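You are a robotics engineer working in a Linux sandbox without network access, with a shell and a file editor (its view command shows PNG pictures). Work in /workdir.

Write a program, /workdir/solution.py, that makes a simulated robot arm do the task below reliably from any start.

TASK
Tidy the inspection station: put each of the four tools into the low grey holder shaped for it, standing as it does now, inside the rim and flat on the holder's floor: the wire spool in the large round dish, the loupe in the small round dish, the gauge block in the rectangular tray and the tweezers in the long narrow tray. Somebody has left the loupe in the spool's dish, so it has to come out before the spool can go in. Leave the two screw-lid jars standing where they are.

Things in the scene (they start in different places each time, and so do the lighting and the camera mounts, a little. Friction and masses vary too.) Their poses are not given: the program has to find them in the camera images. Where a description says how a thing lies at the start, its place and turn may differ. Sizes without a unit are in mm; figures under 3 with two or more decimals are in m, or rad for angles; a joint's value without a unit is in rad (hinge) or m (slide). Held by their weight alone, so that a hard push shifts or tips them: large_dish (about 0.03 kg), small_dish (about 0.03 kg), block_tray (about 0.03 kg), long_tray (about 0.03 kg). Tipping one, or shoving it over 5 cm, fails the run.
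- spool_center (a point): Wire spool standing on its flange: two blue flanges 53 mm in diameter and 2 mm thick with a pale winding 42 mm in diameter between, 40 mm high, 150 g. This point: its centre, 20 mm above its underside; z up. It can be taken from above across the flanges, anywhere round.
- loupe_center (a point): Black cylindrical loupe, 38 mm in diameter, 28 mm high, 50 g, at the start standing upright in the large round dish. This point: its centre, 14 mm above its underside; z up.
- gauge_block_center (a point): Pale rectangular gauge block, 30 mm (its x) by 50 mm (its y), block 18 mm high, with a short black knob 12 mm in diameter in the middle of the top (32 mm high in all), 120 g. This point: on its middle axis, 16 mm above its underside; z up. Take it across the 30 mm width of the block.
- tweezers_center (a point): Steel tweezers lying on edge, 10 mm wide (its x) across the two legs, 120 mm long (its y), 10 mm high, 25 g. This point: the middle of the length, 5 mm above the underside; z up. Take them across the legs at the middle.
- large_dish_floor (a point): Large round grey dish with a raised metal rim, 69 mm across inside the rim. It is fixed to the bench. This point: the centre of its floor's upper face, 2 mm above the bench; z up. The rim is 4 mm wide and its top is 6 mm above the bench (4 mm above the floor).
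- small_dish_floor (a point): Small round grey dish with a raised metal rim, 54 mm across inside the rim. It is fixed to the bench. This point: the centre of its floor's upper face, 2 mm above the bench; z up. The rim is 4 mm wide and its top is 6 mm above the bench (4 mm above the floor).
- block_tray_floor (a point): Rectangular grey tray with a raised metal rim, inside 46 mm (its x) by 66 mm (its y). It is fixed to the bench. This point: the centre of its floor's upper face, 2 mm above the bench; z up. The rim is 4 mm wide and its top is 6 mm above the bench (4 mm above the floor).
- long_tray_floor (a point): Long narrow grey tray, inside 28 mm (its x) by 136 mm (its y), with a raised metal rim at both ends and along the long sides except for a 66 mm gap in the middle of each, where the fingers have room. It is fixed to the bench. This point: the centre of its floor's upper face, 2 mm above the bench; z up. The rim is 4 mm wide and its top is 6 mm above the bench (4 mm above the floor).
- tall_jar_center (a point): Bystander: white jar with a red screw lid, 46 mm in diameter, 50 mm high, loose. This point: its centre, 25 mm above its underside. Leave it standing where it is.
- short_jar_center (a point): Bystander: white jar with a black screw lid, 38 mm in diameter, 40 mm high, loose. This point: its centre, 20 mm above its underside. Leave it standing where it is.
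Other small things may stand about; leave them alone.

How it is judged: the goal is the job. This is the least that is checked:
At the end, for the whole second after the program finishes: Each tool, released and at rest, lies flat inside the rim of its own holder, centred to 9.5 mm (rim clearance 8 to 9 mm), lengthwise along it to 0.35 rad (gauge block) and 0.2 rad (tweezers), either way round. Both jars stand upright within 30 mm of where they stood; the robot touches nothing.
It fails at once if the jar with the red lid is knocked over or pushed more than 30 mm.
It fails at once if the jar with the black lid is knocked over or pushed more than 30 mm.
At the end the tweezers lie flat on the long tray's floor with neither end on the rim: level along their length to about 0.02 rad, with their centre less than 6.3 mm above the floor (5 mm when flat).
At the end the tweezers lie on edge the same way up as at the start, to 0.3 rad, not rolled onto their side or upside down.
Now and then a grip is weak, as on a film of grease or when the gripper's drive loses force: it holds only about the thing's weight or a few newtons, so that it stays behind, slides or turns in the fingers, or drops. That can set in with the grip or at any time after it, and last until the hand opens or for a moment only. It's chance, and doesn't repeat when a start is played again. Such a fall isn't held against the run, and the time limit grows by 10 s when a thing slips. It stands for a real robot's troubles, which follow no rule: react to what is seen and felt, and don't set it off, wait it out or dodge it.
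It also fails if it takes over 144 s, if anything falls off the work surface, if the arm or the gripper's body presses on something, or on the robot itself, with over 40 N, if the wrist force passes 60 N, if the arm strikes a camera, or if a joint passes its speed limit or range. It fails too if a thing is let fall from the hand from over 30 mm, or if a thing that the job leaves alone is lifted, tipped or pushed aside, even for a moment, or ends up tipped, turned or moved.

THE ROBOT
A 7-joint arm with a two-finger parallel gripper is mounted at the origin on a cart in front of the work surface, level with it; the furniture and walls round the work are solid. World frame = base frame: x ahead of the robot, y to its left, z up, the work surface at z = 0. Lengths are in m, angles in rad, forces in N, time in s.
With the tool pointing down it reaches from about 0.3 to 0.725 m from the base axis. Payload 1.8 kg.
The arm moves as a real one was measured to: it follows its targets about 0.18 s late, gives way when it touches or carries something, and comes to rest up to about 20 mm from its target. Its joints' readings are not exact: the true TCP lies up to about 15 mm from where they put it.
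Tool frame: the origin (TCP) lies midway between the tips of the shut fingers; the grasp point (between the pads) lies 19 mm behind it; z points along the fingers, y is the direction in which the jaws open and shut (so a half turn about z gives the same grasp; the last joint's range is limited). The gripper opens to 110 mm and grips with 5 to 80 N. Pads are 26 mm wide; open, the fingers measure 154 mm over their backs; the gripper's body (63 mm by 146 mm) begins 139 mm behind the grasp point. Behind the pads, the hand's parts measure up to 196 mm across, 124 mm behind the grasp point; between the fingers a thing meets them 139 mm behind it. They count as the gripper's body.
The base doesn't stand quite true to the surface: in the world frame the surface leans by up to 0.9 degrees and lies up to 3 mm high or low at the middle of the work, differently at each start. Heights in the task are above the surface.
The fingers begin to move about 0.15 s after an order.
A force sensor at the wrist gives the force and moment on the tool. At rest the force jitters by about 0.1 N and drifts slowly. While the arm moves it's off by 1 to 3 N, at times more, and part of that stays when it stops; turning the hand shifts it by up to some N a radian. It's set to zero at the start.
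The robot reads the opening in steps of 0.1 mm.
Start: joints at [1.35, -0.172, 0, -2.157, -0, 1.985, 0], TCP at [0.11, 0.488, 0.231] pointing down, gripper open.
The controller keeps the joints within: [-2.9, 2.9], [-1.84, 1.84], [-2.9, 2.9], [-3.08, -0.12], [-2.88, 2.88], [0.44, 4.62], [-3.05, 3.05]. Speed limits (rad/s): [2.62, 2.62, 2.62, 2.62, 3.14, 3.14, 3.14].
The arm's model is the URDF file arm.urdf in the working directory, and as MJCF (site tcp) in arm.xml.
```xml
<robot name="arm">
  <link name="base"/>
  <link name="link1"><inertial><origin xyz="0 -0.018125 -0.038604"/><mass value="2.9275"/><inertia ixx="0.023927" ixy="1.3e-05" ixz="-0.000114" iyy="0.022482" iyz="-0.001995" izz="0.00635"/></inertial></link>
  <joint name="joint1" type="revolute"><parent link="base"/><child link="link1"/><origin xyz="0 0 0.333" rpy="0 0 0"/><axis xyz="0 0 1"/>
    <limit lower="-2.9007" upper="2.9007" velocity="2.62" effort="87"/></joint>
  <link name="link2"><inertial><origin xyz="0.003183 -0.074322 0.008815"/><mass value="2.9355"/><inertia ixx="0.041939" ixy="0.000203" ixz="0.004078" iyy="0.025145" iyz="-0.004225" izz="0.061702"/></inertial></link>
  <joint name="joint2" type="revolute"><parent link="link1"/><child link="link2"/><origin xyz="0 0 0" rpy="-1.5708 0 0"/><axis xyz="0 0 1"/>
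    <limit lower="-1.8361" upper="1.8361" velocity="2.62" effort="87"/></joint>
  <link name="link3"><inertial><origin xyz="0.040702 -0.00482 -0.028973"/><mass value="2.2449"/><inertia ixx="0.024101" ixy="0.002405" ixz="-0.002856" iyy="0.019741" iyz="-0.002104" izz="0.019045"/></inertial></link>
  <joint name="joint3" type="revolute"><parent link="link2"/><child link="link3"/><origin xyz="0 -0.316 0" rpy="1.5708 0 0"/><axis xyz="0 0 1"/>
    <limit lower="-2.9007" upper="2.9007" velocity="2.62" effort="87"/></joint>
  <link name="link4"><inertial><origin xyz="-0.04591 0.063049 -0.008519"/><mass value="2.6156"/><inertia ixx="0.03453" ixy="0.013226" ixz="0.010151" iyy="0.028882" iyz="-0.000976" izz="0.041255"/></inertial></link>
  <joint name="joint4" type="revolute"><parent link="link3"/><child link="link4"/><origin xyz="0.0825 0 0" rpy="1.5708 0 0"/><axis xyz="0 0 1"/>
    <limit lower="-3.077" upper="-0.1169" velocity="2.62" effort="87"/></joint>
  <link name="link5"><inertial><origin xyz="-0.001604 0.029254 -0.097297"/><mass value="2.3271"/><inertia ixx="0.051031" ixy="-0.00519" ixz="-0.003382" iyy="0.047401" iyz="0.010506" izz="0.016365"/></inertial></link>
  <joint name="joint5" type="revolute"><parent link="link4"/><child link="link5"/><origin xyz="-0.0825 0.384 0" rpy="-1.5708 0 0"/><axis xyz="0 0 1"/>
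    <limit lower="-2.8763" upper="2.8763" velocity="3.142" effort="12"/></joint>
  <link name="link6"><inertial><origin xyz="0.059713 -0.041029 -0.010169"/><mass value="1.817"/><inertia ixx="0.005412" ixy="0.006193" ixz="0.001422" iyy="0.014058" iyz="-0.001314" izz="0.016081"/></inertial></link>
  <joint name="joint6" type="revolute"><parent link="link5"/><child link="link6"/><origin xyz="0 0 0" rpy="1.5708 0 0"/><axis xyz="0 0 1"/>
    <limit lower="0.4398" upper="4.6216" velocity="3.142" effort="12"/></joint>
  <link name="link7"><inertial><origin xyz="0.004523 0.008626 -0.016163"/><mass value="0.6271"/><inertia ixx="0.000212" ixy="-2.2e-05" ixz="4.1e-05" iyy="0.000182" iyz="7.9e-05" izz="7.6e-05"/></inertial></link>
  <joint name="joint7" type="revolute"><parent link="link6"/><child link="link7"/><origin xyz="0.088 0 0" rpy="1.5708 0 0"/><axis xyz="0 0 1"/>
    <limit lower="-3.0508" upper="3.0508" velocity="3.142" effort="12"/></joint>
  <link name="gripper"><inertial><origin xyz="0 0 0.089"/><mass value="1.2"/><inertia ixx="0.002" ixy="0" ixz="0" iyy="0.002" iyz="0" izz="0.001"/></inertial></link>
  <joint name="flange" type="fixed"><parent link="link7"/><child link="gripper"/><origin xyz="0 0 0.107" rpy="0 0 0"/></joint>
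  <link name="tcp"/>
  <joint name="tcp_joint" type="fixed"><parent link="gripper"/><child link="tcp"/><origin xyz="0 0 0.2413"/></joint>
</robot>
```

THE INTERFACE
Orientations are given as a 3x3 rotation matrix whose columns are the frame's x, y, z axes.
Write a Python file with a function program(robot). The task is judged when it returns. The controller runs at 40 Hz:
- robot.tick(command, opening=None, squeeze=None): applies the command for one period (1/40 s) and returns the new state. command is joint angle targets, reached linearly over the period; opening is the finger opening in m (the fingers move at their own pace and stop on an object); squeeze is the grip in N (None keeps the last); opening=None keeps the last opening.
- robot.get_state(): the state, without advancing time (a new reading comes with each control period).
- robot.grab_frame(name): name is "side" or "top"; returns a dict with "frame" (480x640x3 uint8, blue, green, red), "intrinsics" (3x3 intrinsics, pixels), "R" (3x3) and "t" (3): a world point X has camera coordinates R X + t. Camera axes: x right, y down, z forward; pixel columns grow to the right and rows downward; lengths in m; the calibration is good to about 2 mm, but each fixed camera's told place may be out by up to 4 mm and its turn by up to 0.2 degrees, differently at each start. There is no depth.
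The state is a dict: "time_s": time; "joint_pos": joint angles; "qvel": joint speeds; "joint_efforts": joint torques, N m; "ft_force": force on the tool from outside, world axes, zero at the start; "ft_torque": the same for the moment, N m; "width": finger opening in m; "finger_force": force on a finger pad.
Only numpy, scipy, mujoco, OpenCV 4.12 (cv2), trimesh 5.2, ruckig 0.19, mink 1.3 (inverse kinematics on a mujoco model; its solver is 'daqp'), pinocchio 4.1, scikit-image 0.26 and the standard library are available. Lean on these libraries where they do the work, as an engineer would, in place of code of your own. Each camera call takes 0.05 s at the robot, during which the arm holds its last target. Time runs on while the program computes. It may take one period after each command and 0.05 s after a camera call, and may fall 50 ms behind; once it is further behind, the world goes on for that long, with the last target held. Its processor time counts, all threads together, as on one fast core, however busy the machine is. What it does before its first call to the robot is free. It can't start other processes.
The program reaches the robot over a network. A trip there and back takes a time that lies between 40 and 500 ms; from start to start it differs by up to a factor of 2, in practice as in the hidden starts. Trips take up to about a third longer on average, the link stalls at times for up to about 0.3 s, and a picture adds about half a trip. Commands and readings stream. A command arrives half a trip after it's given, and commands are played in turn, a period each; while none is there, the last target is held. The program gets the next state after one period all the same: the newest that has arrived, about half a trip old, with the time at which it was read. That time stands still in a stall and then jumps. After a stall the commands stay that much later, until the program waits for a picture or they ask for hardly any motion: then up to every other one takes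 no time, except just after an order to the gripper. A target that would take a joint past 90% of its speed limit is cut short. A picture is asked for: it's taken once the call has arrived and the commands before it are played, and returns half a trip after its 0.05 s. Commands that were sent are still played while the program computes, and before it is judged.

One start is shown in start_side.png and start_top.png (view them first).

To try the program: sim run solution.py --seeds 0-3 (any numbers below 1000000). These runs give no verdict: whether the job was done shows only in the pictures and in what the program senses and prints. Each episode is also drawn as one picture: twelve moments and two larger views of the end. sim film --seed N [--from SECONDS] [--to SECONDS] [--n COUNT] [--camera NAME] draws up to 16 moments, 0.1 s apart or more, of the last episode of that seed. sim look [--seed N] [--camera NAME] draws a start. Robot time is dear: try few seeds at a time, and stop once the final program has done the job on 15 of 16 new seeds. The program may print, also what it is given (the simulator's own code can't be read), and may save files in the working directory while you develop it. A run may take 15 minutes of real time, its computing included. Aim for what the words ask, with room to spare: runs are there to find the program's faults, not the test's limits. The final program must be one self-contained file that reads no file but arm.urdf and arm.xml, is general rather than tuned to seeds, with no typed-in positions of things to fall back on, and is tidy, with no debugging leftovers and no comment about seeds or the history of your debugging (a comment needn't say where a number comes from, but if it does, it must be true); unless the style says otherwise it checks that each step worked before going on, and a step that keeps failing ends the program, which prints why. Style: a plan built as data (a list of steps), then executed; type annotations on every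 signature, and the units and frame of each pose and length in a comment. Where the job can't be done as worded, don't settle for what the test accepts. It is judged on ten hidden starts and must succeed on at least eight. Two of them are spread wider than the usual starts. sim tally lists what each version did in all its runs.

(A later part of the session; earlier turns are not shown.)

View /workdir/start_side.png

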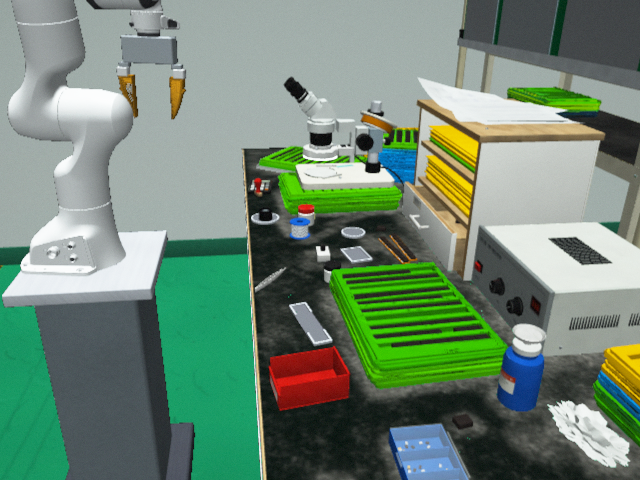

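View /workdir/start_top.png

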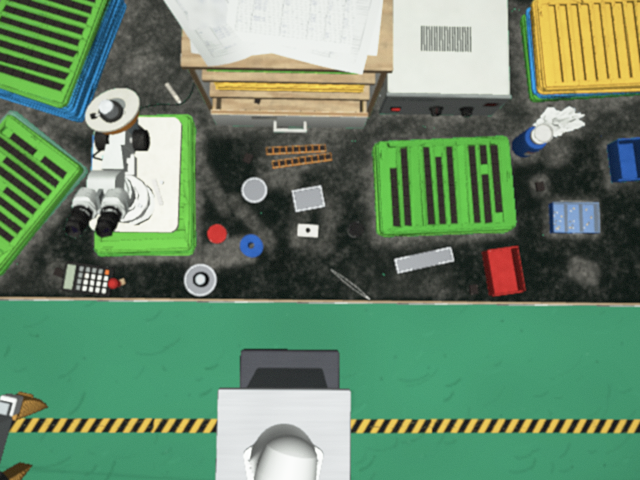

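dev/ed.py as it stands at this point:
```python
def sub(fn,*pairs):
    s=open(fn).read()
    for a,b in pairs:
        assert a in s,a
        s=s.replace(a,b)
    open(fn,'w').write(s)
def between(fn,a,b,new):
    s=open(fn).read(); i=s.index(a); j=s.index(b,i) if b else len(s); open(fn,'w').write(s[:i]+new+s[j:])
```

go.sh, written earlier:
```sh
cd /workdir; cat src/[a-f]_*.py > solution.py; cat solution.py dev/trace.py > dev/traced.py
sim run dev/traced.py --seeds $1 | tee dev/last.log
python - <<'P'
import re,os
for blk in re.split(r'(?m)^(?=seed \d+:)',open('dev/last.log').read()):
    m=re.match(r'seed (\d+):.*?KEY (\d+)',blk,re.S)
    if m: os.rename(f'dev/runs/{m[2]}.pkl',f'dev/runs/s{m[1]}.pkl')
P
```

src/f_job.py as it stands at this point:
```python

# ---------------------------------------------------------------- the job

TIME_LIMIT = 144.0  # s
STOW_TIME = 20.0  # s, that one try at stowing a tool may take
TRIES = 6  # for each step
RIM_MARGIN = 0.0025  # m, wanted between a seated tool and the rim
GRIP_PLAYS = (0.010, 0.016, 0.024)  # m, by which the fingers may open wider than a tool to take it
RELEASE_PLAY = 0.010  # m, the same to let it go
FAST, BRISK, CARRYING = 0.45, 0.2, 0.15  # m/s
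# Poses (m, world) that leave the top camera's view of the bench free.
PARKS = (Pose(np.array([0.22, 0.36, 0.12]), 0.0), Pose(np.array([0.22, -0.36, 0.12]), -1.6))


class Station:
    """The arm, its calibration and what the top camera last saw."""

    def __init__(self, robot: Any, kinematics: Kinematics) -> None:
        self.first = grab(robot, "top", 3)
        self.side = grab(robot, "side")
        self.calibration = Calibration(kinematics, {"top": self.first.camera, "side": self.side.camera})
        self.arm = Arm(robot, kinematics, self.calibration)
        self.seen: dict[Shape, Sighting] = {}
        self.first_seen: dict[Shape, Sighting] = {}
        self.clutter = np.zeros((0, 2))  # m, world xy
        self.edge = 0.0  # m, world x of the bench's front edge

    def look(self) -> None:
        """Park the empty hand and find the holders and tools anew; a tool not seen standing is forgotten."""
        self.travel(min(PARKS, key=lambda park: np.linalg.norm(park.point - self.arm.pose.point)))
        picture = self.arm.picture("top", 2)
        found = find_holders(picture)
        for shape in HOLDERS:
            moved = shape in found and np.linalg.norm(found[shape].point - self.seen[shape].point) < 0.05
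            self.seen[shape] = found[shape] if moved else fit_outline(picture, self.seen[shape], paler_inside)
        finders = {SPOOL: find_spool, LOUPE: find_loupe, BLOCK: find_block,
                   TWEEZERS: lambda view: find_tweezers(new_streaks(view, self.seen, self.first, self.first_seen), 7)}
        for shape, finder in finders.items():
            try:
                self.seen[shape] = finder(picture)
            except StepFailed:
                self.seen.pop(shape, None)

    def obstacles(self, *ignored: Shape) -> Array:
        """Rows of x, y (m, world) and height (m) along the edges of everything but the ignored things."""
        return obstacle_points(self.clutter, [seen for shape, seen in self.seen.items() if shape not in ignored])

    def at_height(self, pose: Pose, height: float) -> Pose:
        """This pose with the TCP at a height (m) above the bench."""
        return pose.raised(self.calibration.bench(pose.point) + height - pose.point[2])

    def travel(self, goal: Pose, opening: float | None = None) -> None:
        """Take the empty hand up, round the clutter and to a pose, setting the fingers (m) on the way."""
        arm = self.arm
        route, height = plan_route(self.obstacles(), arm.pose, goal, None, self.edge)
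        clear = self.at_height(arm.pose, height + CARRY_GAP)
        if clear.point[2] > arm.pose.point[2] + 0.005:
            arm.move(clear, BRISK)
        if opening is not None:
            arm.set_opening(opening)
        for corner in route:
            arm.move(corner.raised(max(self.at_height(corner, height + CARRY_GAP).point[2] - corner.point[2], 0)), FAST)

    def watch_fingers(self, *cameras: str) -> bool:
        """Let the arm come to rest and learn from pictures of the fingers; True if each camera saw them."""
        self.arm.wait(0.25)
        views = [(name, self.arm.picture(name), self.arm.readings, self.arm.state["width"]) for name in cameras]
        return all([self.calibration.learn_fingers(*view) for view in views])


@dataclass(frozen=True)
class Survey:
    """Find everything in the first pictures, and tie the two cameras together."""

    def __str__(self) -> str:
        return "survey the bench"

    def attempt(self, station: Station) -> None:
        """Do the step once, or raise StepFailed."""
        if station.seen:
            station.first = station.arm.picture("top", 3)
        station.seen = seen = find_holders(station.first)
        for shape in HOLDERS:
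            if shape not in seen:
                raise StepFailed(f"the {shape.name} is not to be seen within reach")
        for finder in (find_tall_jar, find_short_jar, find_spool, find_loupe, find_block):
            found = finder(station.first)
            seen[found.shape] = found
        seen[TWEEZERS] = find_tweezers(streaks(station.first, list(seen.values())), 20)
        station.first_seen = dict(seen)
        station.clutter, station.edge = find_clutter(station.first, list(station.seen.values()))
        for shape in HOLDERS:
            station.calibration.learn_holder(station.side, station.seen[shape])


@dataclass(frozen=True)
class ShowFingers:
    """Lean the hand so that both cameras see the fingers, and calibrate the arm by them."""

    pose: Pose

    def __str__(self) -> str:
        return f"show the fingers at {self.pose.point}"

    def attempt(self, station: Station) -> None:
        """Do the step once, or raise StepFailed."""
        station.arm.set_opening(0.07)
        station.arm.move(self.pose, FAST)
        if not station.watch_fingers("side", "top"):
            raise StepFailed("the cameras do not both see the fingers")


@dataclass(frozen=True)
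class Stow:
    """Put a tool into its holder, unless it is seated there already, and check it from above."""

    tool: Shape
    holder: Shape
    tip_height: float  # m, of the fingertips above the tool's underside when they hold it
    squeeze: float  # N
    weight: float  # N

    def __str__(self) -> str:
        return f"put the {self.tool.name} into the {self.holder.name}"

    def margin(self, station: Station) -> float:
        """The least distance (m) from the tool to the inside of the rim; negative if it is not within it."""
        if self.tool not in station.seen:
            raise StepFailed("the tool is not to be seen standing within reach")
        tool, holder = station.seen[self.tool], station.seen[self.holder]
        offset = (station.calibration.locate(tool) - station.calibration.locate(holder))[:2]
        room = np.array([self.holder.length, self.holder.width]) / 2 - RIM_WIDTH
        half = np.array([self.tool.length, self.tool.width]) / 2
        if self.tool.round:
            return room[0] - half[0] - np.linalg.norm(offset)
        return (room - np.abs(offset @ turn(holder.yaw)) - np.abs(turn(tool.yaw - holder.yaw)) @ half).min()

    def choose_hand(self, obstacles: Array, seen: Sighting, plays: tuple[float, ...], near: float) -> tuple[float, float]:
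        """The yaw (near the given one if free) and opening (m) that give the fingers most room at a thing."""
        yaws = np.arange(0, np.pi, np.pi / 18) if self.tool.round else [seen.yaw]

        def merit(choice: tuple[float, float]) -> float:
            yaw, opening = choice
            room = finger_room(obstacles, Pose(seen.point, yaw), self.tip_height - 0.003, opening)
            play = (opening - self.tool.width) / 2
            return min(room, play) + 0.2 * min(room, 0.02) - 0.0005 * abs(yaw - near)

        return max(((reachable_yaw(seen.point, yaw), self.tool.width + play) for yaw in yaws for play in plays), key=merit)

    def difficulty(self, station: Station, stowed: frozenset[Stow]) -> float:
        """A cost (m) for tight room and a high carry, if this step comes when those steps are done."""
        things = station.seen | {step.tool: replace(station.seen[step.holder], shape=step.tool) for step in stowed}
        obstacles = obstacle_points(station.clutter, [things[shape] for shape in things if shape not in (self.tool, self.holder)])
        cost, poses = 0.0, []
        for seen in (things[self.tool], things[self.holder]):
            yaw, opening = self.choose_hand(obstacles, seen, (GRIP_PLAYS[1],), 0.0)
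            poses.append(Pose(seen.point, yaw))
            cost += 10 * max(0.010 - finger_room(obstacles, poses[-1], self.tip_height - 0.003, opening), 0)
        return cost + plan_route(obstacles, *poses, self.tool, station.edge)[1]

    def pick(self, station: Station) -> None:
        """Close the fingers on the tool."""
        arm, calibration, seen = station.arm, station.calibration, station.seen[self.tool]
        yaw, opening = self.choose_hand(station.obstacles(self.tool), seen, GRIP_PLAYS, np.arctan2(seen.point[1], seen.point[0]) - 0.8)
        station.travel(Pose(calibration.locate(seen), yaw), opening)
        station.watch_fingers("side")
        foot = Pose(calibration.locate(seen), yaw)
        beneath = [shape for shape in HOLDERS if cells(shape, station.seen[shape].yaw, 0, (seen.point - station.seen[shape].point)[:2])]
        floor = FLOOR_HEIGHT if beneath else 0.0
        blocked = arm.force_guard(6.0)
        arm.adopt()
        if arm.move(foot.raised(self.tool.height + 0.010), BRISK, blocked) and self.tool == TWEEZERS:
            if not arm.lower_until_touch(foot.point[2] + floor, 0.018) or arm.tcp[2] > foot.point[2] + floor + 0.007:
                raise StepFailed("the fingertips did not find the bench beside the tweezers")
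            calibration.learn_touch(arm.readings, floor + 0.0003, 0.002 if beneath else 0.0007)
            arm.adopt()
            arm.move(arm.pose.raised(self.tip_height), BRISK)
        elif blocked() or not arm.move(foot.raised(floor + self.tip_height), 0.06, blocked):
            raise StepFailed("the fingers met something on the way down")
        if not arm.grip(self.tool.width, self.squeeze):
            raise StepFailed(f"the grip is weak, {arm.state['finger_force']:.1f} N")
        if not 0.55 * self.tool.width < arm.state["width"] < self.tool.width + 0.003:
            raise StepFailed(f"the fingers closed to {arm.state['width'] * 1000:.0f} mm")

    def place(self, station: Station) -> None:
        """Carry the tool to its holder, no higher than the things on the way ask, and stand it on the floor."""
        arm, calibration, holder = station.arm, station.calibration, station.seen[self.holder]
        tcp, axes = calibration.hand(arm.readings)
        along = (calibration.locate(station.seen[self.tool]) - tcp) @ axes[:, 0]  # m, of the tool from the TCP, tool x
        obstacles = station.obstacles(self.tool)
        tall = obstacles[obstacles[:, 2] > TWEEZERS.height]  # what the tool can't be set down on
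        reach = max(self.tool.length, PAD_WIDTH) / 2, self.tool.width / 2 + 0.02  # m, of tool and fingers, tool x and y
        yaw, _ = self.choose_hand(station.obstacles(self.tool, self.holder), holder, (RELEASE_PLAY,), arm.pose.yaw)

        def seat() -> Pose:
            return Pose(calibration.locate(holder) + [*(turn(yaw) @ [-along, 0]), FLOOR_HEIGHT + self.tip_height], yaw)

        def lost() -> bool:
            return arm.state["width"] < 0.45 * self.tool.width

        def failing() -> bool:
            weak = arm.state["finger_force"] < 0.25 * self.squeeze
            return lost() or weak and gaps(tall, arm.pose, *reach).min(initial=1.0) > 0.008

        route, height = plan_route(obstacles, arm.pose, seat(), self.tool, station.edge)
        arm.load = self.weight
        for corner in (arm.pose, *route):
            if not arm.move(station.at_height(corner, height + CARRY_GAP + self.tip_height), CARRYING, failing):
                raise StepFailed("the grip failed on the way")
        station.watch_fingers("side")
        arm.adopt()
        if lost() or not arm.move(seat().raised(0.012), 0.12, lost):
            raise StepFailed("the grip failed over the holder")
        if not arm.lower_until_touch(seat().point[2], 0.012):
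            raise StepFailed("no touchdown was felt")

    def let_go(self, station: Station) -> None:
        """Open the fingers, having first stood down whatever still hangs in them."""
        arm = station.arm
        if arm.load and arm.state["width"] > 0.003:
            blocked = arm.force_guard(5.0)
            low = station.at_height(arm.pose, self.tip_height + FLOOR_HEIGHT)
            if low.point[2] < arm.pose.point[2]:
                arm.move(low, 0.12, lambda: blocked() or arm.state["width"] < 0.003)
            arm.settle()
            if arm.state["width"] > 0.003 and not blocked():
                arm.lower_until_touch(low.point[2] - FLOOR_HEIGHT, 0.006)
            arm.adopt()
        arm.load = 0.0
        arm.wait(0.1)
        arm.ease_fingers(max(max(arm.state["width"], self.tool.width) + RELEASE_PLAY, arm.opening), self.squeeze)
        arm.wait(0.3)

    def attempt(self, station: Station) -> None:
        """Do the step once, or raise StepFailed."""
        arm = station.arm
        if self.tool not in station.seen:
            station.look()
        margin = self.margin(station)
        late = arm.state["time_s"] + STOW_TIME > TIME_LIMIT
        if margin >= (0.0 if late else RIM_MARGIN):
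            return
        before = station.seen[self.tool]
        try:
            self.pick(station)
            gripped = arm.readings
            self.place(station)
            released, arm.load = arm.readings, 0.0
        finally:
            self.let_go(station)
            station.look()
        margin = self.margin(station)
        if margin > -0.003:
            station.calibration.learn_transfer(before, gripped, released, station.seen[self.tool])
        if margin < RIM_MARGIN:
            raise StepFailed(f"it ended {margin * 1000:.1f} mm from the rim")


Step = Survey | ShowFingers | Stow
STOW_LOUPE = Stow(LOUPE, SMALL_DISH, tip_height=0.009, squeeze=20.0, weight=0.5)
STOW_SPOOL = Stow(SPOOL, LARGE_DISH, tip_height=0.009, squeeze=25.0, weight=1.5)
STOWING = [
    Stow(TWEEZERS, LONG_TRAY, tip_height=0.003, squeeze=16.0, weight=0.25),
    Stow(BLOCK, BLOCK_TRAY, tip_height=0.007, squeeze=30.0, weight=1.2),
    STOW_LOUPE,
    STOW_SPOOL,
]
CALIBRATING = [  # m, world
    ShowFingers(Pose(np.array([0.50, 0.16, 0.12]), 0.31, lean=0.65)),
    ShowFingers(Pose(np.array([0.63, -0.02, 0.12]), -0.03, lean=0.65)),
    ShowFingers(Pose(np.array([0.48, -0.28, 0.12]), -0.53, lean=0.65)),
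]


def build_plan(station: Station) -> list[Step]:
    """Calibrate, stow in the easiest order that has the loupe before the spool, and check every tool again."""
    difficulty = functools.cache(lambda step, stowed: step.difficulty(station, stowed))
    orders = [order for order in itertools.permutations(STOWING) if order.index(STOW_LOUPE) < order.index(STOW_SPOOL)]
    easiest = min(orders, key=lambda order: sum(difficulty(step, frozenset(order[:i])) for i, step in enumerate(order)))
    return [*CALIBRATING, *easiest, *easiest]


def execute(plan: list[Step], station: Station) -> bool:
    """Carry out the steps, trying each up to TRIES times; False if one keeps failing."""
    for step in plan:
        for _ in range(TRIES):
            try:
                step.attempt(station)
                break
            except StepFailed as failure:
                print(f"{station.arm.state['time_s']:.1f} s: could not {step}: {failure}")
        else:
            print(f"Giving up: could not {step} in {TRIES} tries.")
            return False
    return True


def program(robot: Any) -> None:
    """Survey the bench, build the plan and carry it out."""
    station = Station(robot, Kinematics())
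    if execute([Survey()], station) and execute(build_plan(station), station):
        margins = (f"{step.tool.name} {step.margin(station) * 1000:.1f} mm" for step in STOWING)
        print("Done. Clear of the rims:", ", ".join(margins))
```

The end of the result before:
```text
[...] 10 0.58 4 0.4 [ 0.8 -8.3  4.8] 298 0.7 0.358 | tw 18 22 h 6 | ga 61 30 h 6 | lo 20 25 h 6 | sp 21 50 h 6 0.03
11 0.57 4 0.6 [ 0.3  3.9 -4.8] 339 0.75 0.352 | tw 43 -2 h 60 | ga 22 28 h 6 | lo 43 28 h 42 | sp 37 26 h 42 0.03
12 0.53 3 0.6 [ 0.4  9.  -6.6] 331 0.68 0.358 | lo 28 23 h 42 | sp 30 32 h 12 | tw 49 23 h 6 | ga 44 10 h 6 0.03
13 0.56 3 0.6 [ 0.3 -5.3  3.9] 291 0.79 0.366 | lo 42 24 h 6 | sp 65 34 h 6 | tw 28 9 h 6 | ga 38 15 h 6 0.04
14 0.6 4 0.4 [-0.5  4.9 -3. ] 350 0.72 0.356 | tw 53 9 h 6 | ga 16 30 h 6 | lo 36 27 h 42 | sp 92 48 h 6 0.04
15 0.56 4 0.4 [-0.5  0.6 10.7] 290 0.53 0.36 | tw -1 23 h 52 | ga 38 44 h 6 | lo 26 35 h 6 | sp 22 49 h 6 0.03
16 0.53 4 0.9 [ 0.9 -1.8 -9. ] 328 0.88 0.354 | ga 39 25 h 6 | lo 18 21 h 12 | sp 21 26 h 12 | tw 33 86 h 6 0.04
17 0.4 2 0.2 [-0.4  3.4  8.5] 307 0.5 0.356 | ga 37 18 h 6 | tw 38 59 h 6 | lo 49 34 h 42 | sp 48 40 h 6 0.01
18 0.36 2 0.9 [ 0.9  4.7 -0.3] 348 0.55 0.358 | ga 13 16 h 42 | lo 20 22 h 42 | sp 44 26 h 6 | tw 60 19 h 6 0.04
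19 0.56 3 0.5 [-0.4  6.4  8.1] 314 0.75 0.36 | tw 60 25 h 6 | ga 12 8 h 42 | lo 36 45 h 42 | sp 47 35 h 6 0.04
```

```bash
cd /workdir; python - <<'E'
import sys; sys.path.insert(0,'dev')
from ed import *
sub('src/f_job.py',("self.first_seen), 7)","self.first_seen), 12)"),("GRIP_PLAYS = (0.010,","GRIP_PLAYS = (0.007, 0.011,"),("(GRIP_PLAYS[1],)","(RELEASE_PLAY,)"))
E
bash dev/go.sh 3,5,11,15; python dev/v2.py 3 5 11 15
```

View /tmp/a.png

```text
seed 3: ran (66.44 s, 1.39 s of it while the program computed)
  peaks (forces smoothed over 0.04 s; joint_speed as a share of its limit): {'wrist_N': 7.9, 'joint_speed': 0.72}
  printed:
       unseen side is_pale
    14.5 pick tweezers [ 0.47 -0.03] [-2.  -1.5  3. ] tilt [2. 1.] yaw -0.14 0.001 w 7.5 16.0
       route 1 0.006
    18.7  place [ 0.58 -0.11] [-2.6 -0.2  6.8] tilt [2.6 0. ] yaw -1.3 0.001 w 7.5 16.0 F [-1.9 -0.5  5. ]
          surprise world [-0.4  1.9]
    22.3   off [-0.3  1. ] 0.025 last res [-0.6  0.3]
    27.0 pick loupe [0.51 0.06] [-1.  -0.7 10.5] tilt [2.6 1.6] yaw -1.75 0.0 w 33.4 19.9
       route 2 0.006
    32.7  place [ 0.46 -0.26] [-1.2 -0.8  9.1] tilt [2.  0.2] yaw -2.62 0.001 w 33.4 20.1 F [-1.9  0.4  4.1]
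          surprise world [-0.7  0.8]
    36.0   off [-1.8  1.5] 0.0 last res [0.1 0.4]
    41.4 pick spool [0.4 0.2] [-0.6 -0.9  8.2] tilt [2.5 1.9] yaw -1.75 0.001 w 46.2 25.0
       route 1 0.006
    45.6  place [0.51 0.06] [-1.1 -0.1 11.6] tilt [0.2 0.2] yaw -1.75 -0.0 w 46.2 25.0 F [-2.4 -0.6  4.3]
          surprise world [0.6 0.7]
    49.4   off [0.1 0.1] 0.0 last res [-0.5 -0.4]
    54.6 pick gauge block [ 0.52 -0.16] [-0.4 -1.   6.7] tilt [1.3 1.6] yaw -1.86 0.0 w 27.7 30.0
       route 2 0.006
    61.2  place [0.41 0.29] [-1.8  0.4  8.2] tilt [ 1.6 -0.2] yaw -1.55 0.0 w 27.7 30.0 F [-1.8 -1.6  4.5]
          surprise world [-0.1 -0.2]
    64.9   off [ 0.2 -1.6] 0.007 last res [0.  0.1]
    Done. Clear of the rims: tweezers 6.9 mm, gauge block 6.3 mm, loupe 5.7 mm, spool 7.8 mm
    cal [ 1.2  1.8  3.1 -2.4 19.5 -9.2 -0. ] [-1.7  2.9  2.2] res rms 4.16 26.7
    KEY 960501
seed 5: ran (64.51 s, 1.42 s of it while the program computed)
  peaks (forces smoothed over 0.04 s; joint_speed as a share of its limit): {'wrist_N': 8.33, 'joint_speed': 0.74}
  printed:
       unseen side is_pale
    12.1 pick gauge block [ 0.47 -0.18] [-0.2 -0.3  7. ] tilt [1.4 2.1] yaw -0.32 0.001 w 27.6 30.0
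       route 1 0.006
    16.4  place [ 0.56 -0.11] [-0.7 -0.3  8.8] tilt [2.1 0.1] yaw -1.89 0.001 w 27.6 30.0 F [-0.5 -1.3  2.7]
          surprise world [-0.   0.3]
    20.4   off [-0.7 -0.2] 0.001 last res [-0.1  0.1]
    26.3 pick tweezers [ 0.45 -0.05] [-1.1  0.   2.9] tilt [2.3 0.4] yaw -2.68 0.001 w 7.5 16.0
       route 1 0.006
    31.9  place [ 0.46 -0.33] [-1.9  1.1  4.2] tilt [ 4.7 -1.7] yaw -1.37 0.002 w 7.5 16.0 F [ 0.2 -0.6  6.1]
          surprise world [-1.7  5.2]
    35.1   off [-0.4  4.6] 0.035 last res [-3.5  0.4]
    40.1 pick loupe [0.39 0.29] [-1.2 -1.2 10.7] tilt [1.6 1.6] yaw -0.35 0.0 w 33.4 19.9
       route 2 0.042
    46.3  place [0.56 0.04] [-2.3 -0.3  8.7] tilt [3.8 0.7] yaw -0.35 0.0 w 33.4 20.0 F [ 0.1 -0.8  2.4]
          surprise world [-0.5  0.6]
    49.9   off [ 0.  -0.1] 0.0 last res [-0.4 -0.2]
    54.8 pick spool [0.45 0.06] [-0.1 -0.1  8.6] tilt [0.9 1. ] yaw -0.7 0.0 w 46.2 25.0
       route 2 0.006
    59.8  place [0.4  0.29] [-1.3  0.4 11.5] tilt [ 2.9 -2. ] yaw -0.52 0.0 w 46.2 25.0 F [-0.  -1.3  3.4]
          surprise world [2.1 2.7]
    62.9   off [3.3 2.3] 0.0 last res [ 0.3 -2.8]
    Done. Clear of the rims: tweezers 4.3 mm, gauge block 7.3 mm, loupe 7.9 mm, spool 4.0 mm
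    cal [ 1.4  2.8  2.7 -2.6 20.5 -8.1 -0. ] [-0.2  7.7 11.1] res rms 0.87 3.5
    KEY 960074
seed 11: ran (73.63 s, 2.16 s of it while the program computed)
  peaks (forces smoothed over 0.04 s; joint_speed as a share of its limit): {'wrist_N': 6.74, 'joint_speed': 0.69}
  printed:
    15.5 pick tweezers [0.48 0.  ] [-1.5 -0.8  3.4] tilt [1.8 0.4] yaw -0.56 0.001 w 7.5 16.0
       route 2 0.06
    21.3  place [0.44 0.22] [-1.2  0.9  5.1] tilt [-0.7 -2.4] yaw -1.39 -0.001 w 7.5 16.0 F [-0.1  1.1  2.1]
          surprise world [0.2 1.6]
    25.4   off [1.1 1.6] 0.022 last res [-0.6 -0.1]
    30.9 pick gauge block [0.5  0.11] [-1.3 -0.1  6.4] tilt [ 3.6 -0.1] yaw -2.38 0.0 w 27.7 30.0
       route 1 0.006
    35.0  place [0.62 0.05] [-2.2 -0.6  8.9] tilt [2.3 0.4] yaw -1.56 0.001 w 27.7 30.0 F [-1.2  1.1  2.8]
          surprise world [0.  0.9]
    39.6   off [-0.8  0. ] 0.015 last res [-0.4 -0. ]
    45.1 pick loupe [ 0.44 -0.39] [-0.8 -1.7 10.7] tilt [3.2 1. ] yaw -2.97 0.001 w 33.3 19.9
       route 2 0.042
    52.0  place [ 0.6  -0.08] [-1.6  0.1 10.5] tilt [ 1.3 -1.4] yaw -2.97 0.0 w 33.4 20.1 F [-0.8  0.7  4. ]
          surprise world [0.3 0.4]
    56.7   off [-0.7  0.3] 0.0 last res [-0.2  0.2]
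    62.3 pick spool [ 0.54 -0.15] [-0.7 -1.   8.8] tilt [3.4 2. ] yaw -1.57 0.001 w 46.0 25.0
       route 2 0.042
    68.7  place [ 0.44 -0.39] [-0.9  0.  10.8] tilt [3.6 0.1] yaw -1.57 0.001 w 46.0 25.0 F [-0.5  1.4  1.8]
          surprise world [-1.3  3.9]
    71.9   off [-1.3  3.8] 0.0 last res [-2.5  1. ]
    Done. Clear of the rims: tweezers 6.3 mm, gauge block 6.9 mm, loupe 7.3 mm, spool 4.0 mm
    cal [ 3.5  0.1  2.1 -4.  20.5 -7.5 -0.1] [-1.6  5.5 -4.7] res rms 1.02 3.9
    KEY 949824
seed 15: ran (71.99 s, 2.7 s of it while the program computed)
  peaks (forces smoothed over 0.04 s; joint_speed as a share of its limit): {'wrist_N': 14.09, 'joint_speed': 0.68}
  printed:
    15.0 pick tweezers [0.48 0.17] [-1.8 -2.1  3.4] tilt [1.9 1.1] yaw 0.15 0.001 w 7.5 16.0
       route 2 0.052
    20.5  place [0.4  0.29] [-3.1  1.4  5.1] tilt [ 1.  -3.3] yaw -1.34 -0.001 w 7.5 16.0 F [-0.3 -1.3  2.2]
          surprise world [-2.2  1.9]
    24.1   off [-0.6  1.1] 0.008 last res [-0.6  1.2]
    29.3 pick gauge block [ 0.41 -0.15] [-0.2  0.3  7.3] tilt [1.7 0.9] yaw -0.77 0.001 w 27.7 30.0
       route 1 0.006
    33.1  place [ 0.42 -0.26] [-0.8  0.7  9.6] tilt [ 3.9 -0.3] yaw -1.15 0.001 w 27.7 30.0 F [-0.6 -0.8  2. ]
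    36.5 s: could not put the gauge block into the block tray: it ended -6.4 mm from the rim
    42.9 s: could not put the gauge block into the block tray: the fingers met something on the way down
    49.2 s: could not put the gauge block into the block tray: the fingers met something on the way down
    55.6 s: could not put the gauge block into the block tray: the fingers met something on the way down
    62.4 s: could not put the gauge block into the block tray: the fingers met something on the way down
    70.2 s: could not put the gauge block into the block tray: the fingers closed to 8 mm
    Giving up: could not put the gauge block into the block tray in 6 tries.
    cal [  1.3   0.5   3.1  -1.   19.1 -10.8  -0. ] [-0.8  2.4 10.5] res rms 0.84 2.5
    KEY 962287
seed 3 drawn, picture: /workdir/pics/film_37_3.png
seed 5 drawn, picture: /workdir/pics/film_37_5.png
seed 11 drawn, picture: /workdir/pics/film_37_11.png
seed 15 drawn, picture: /workdir/pics/film_37_15.png
4 run

seed 3: 25.0 [4]28.2 [4]28.5 [4]28.5 [4]28.2 false:5.1 [[-0.3, 0.9], [0.2, -1.6], [-1.8, 1.5], [0.1, 0.2]]
seed 5: 32.8 [4]35.4 [4]22.8 [4]22.9 [4]22.7 false:6.0 [[-0.2, 3.6], [-0.7, -0.2], [0.0, -0.1], [3.3, 2.3]]
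seed 11: 29.9 [4]29.5 [4]29.8 [4]29.6 [4]30.0 false:4.4 [[1.2, 1.7], [-0.7, 0.1], [-0.6, 0.3], [-1.2, 3.8]]
seed 15: 25.8 [4]27.5 [4]27.2 [4]27.4 [4]27.4 [4]27.7 [4]27.4 [4]27.1 false:8.8 [[-0.5, 1.1], [0.5, 1.2], [39.4, 144.4], [-85.2, -55.9]]
```

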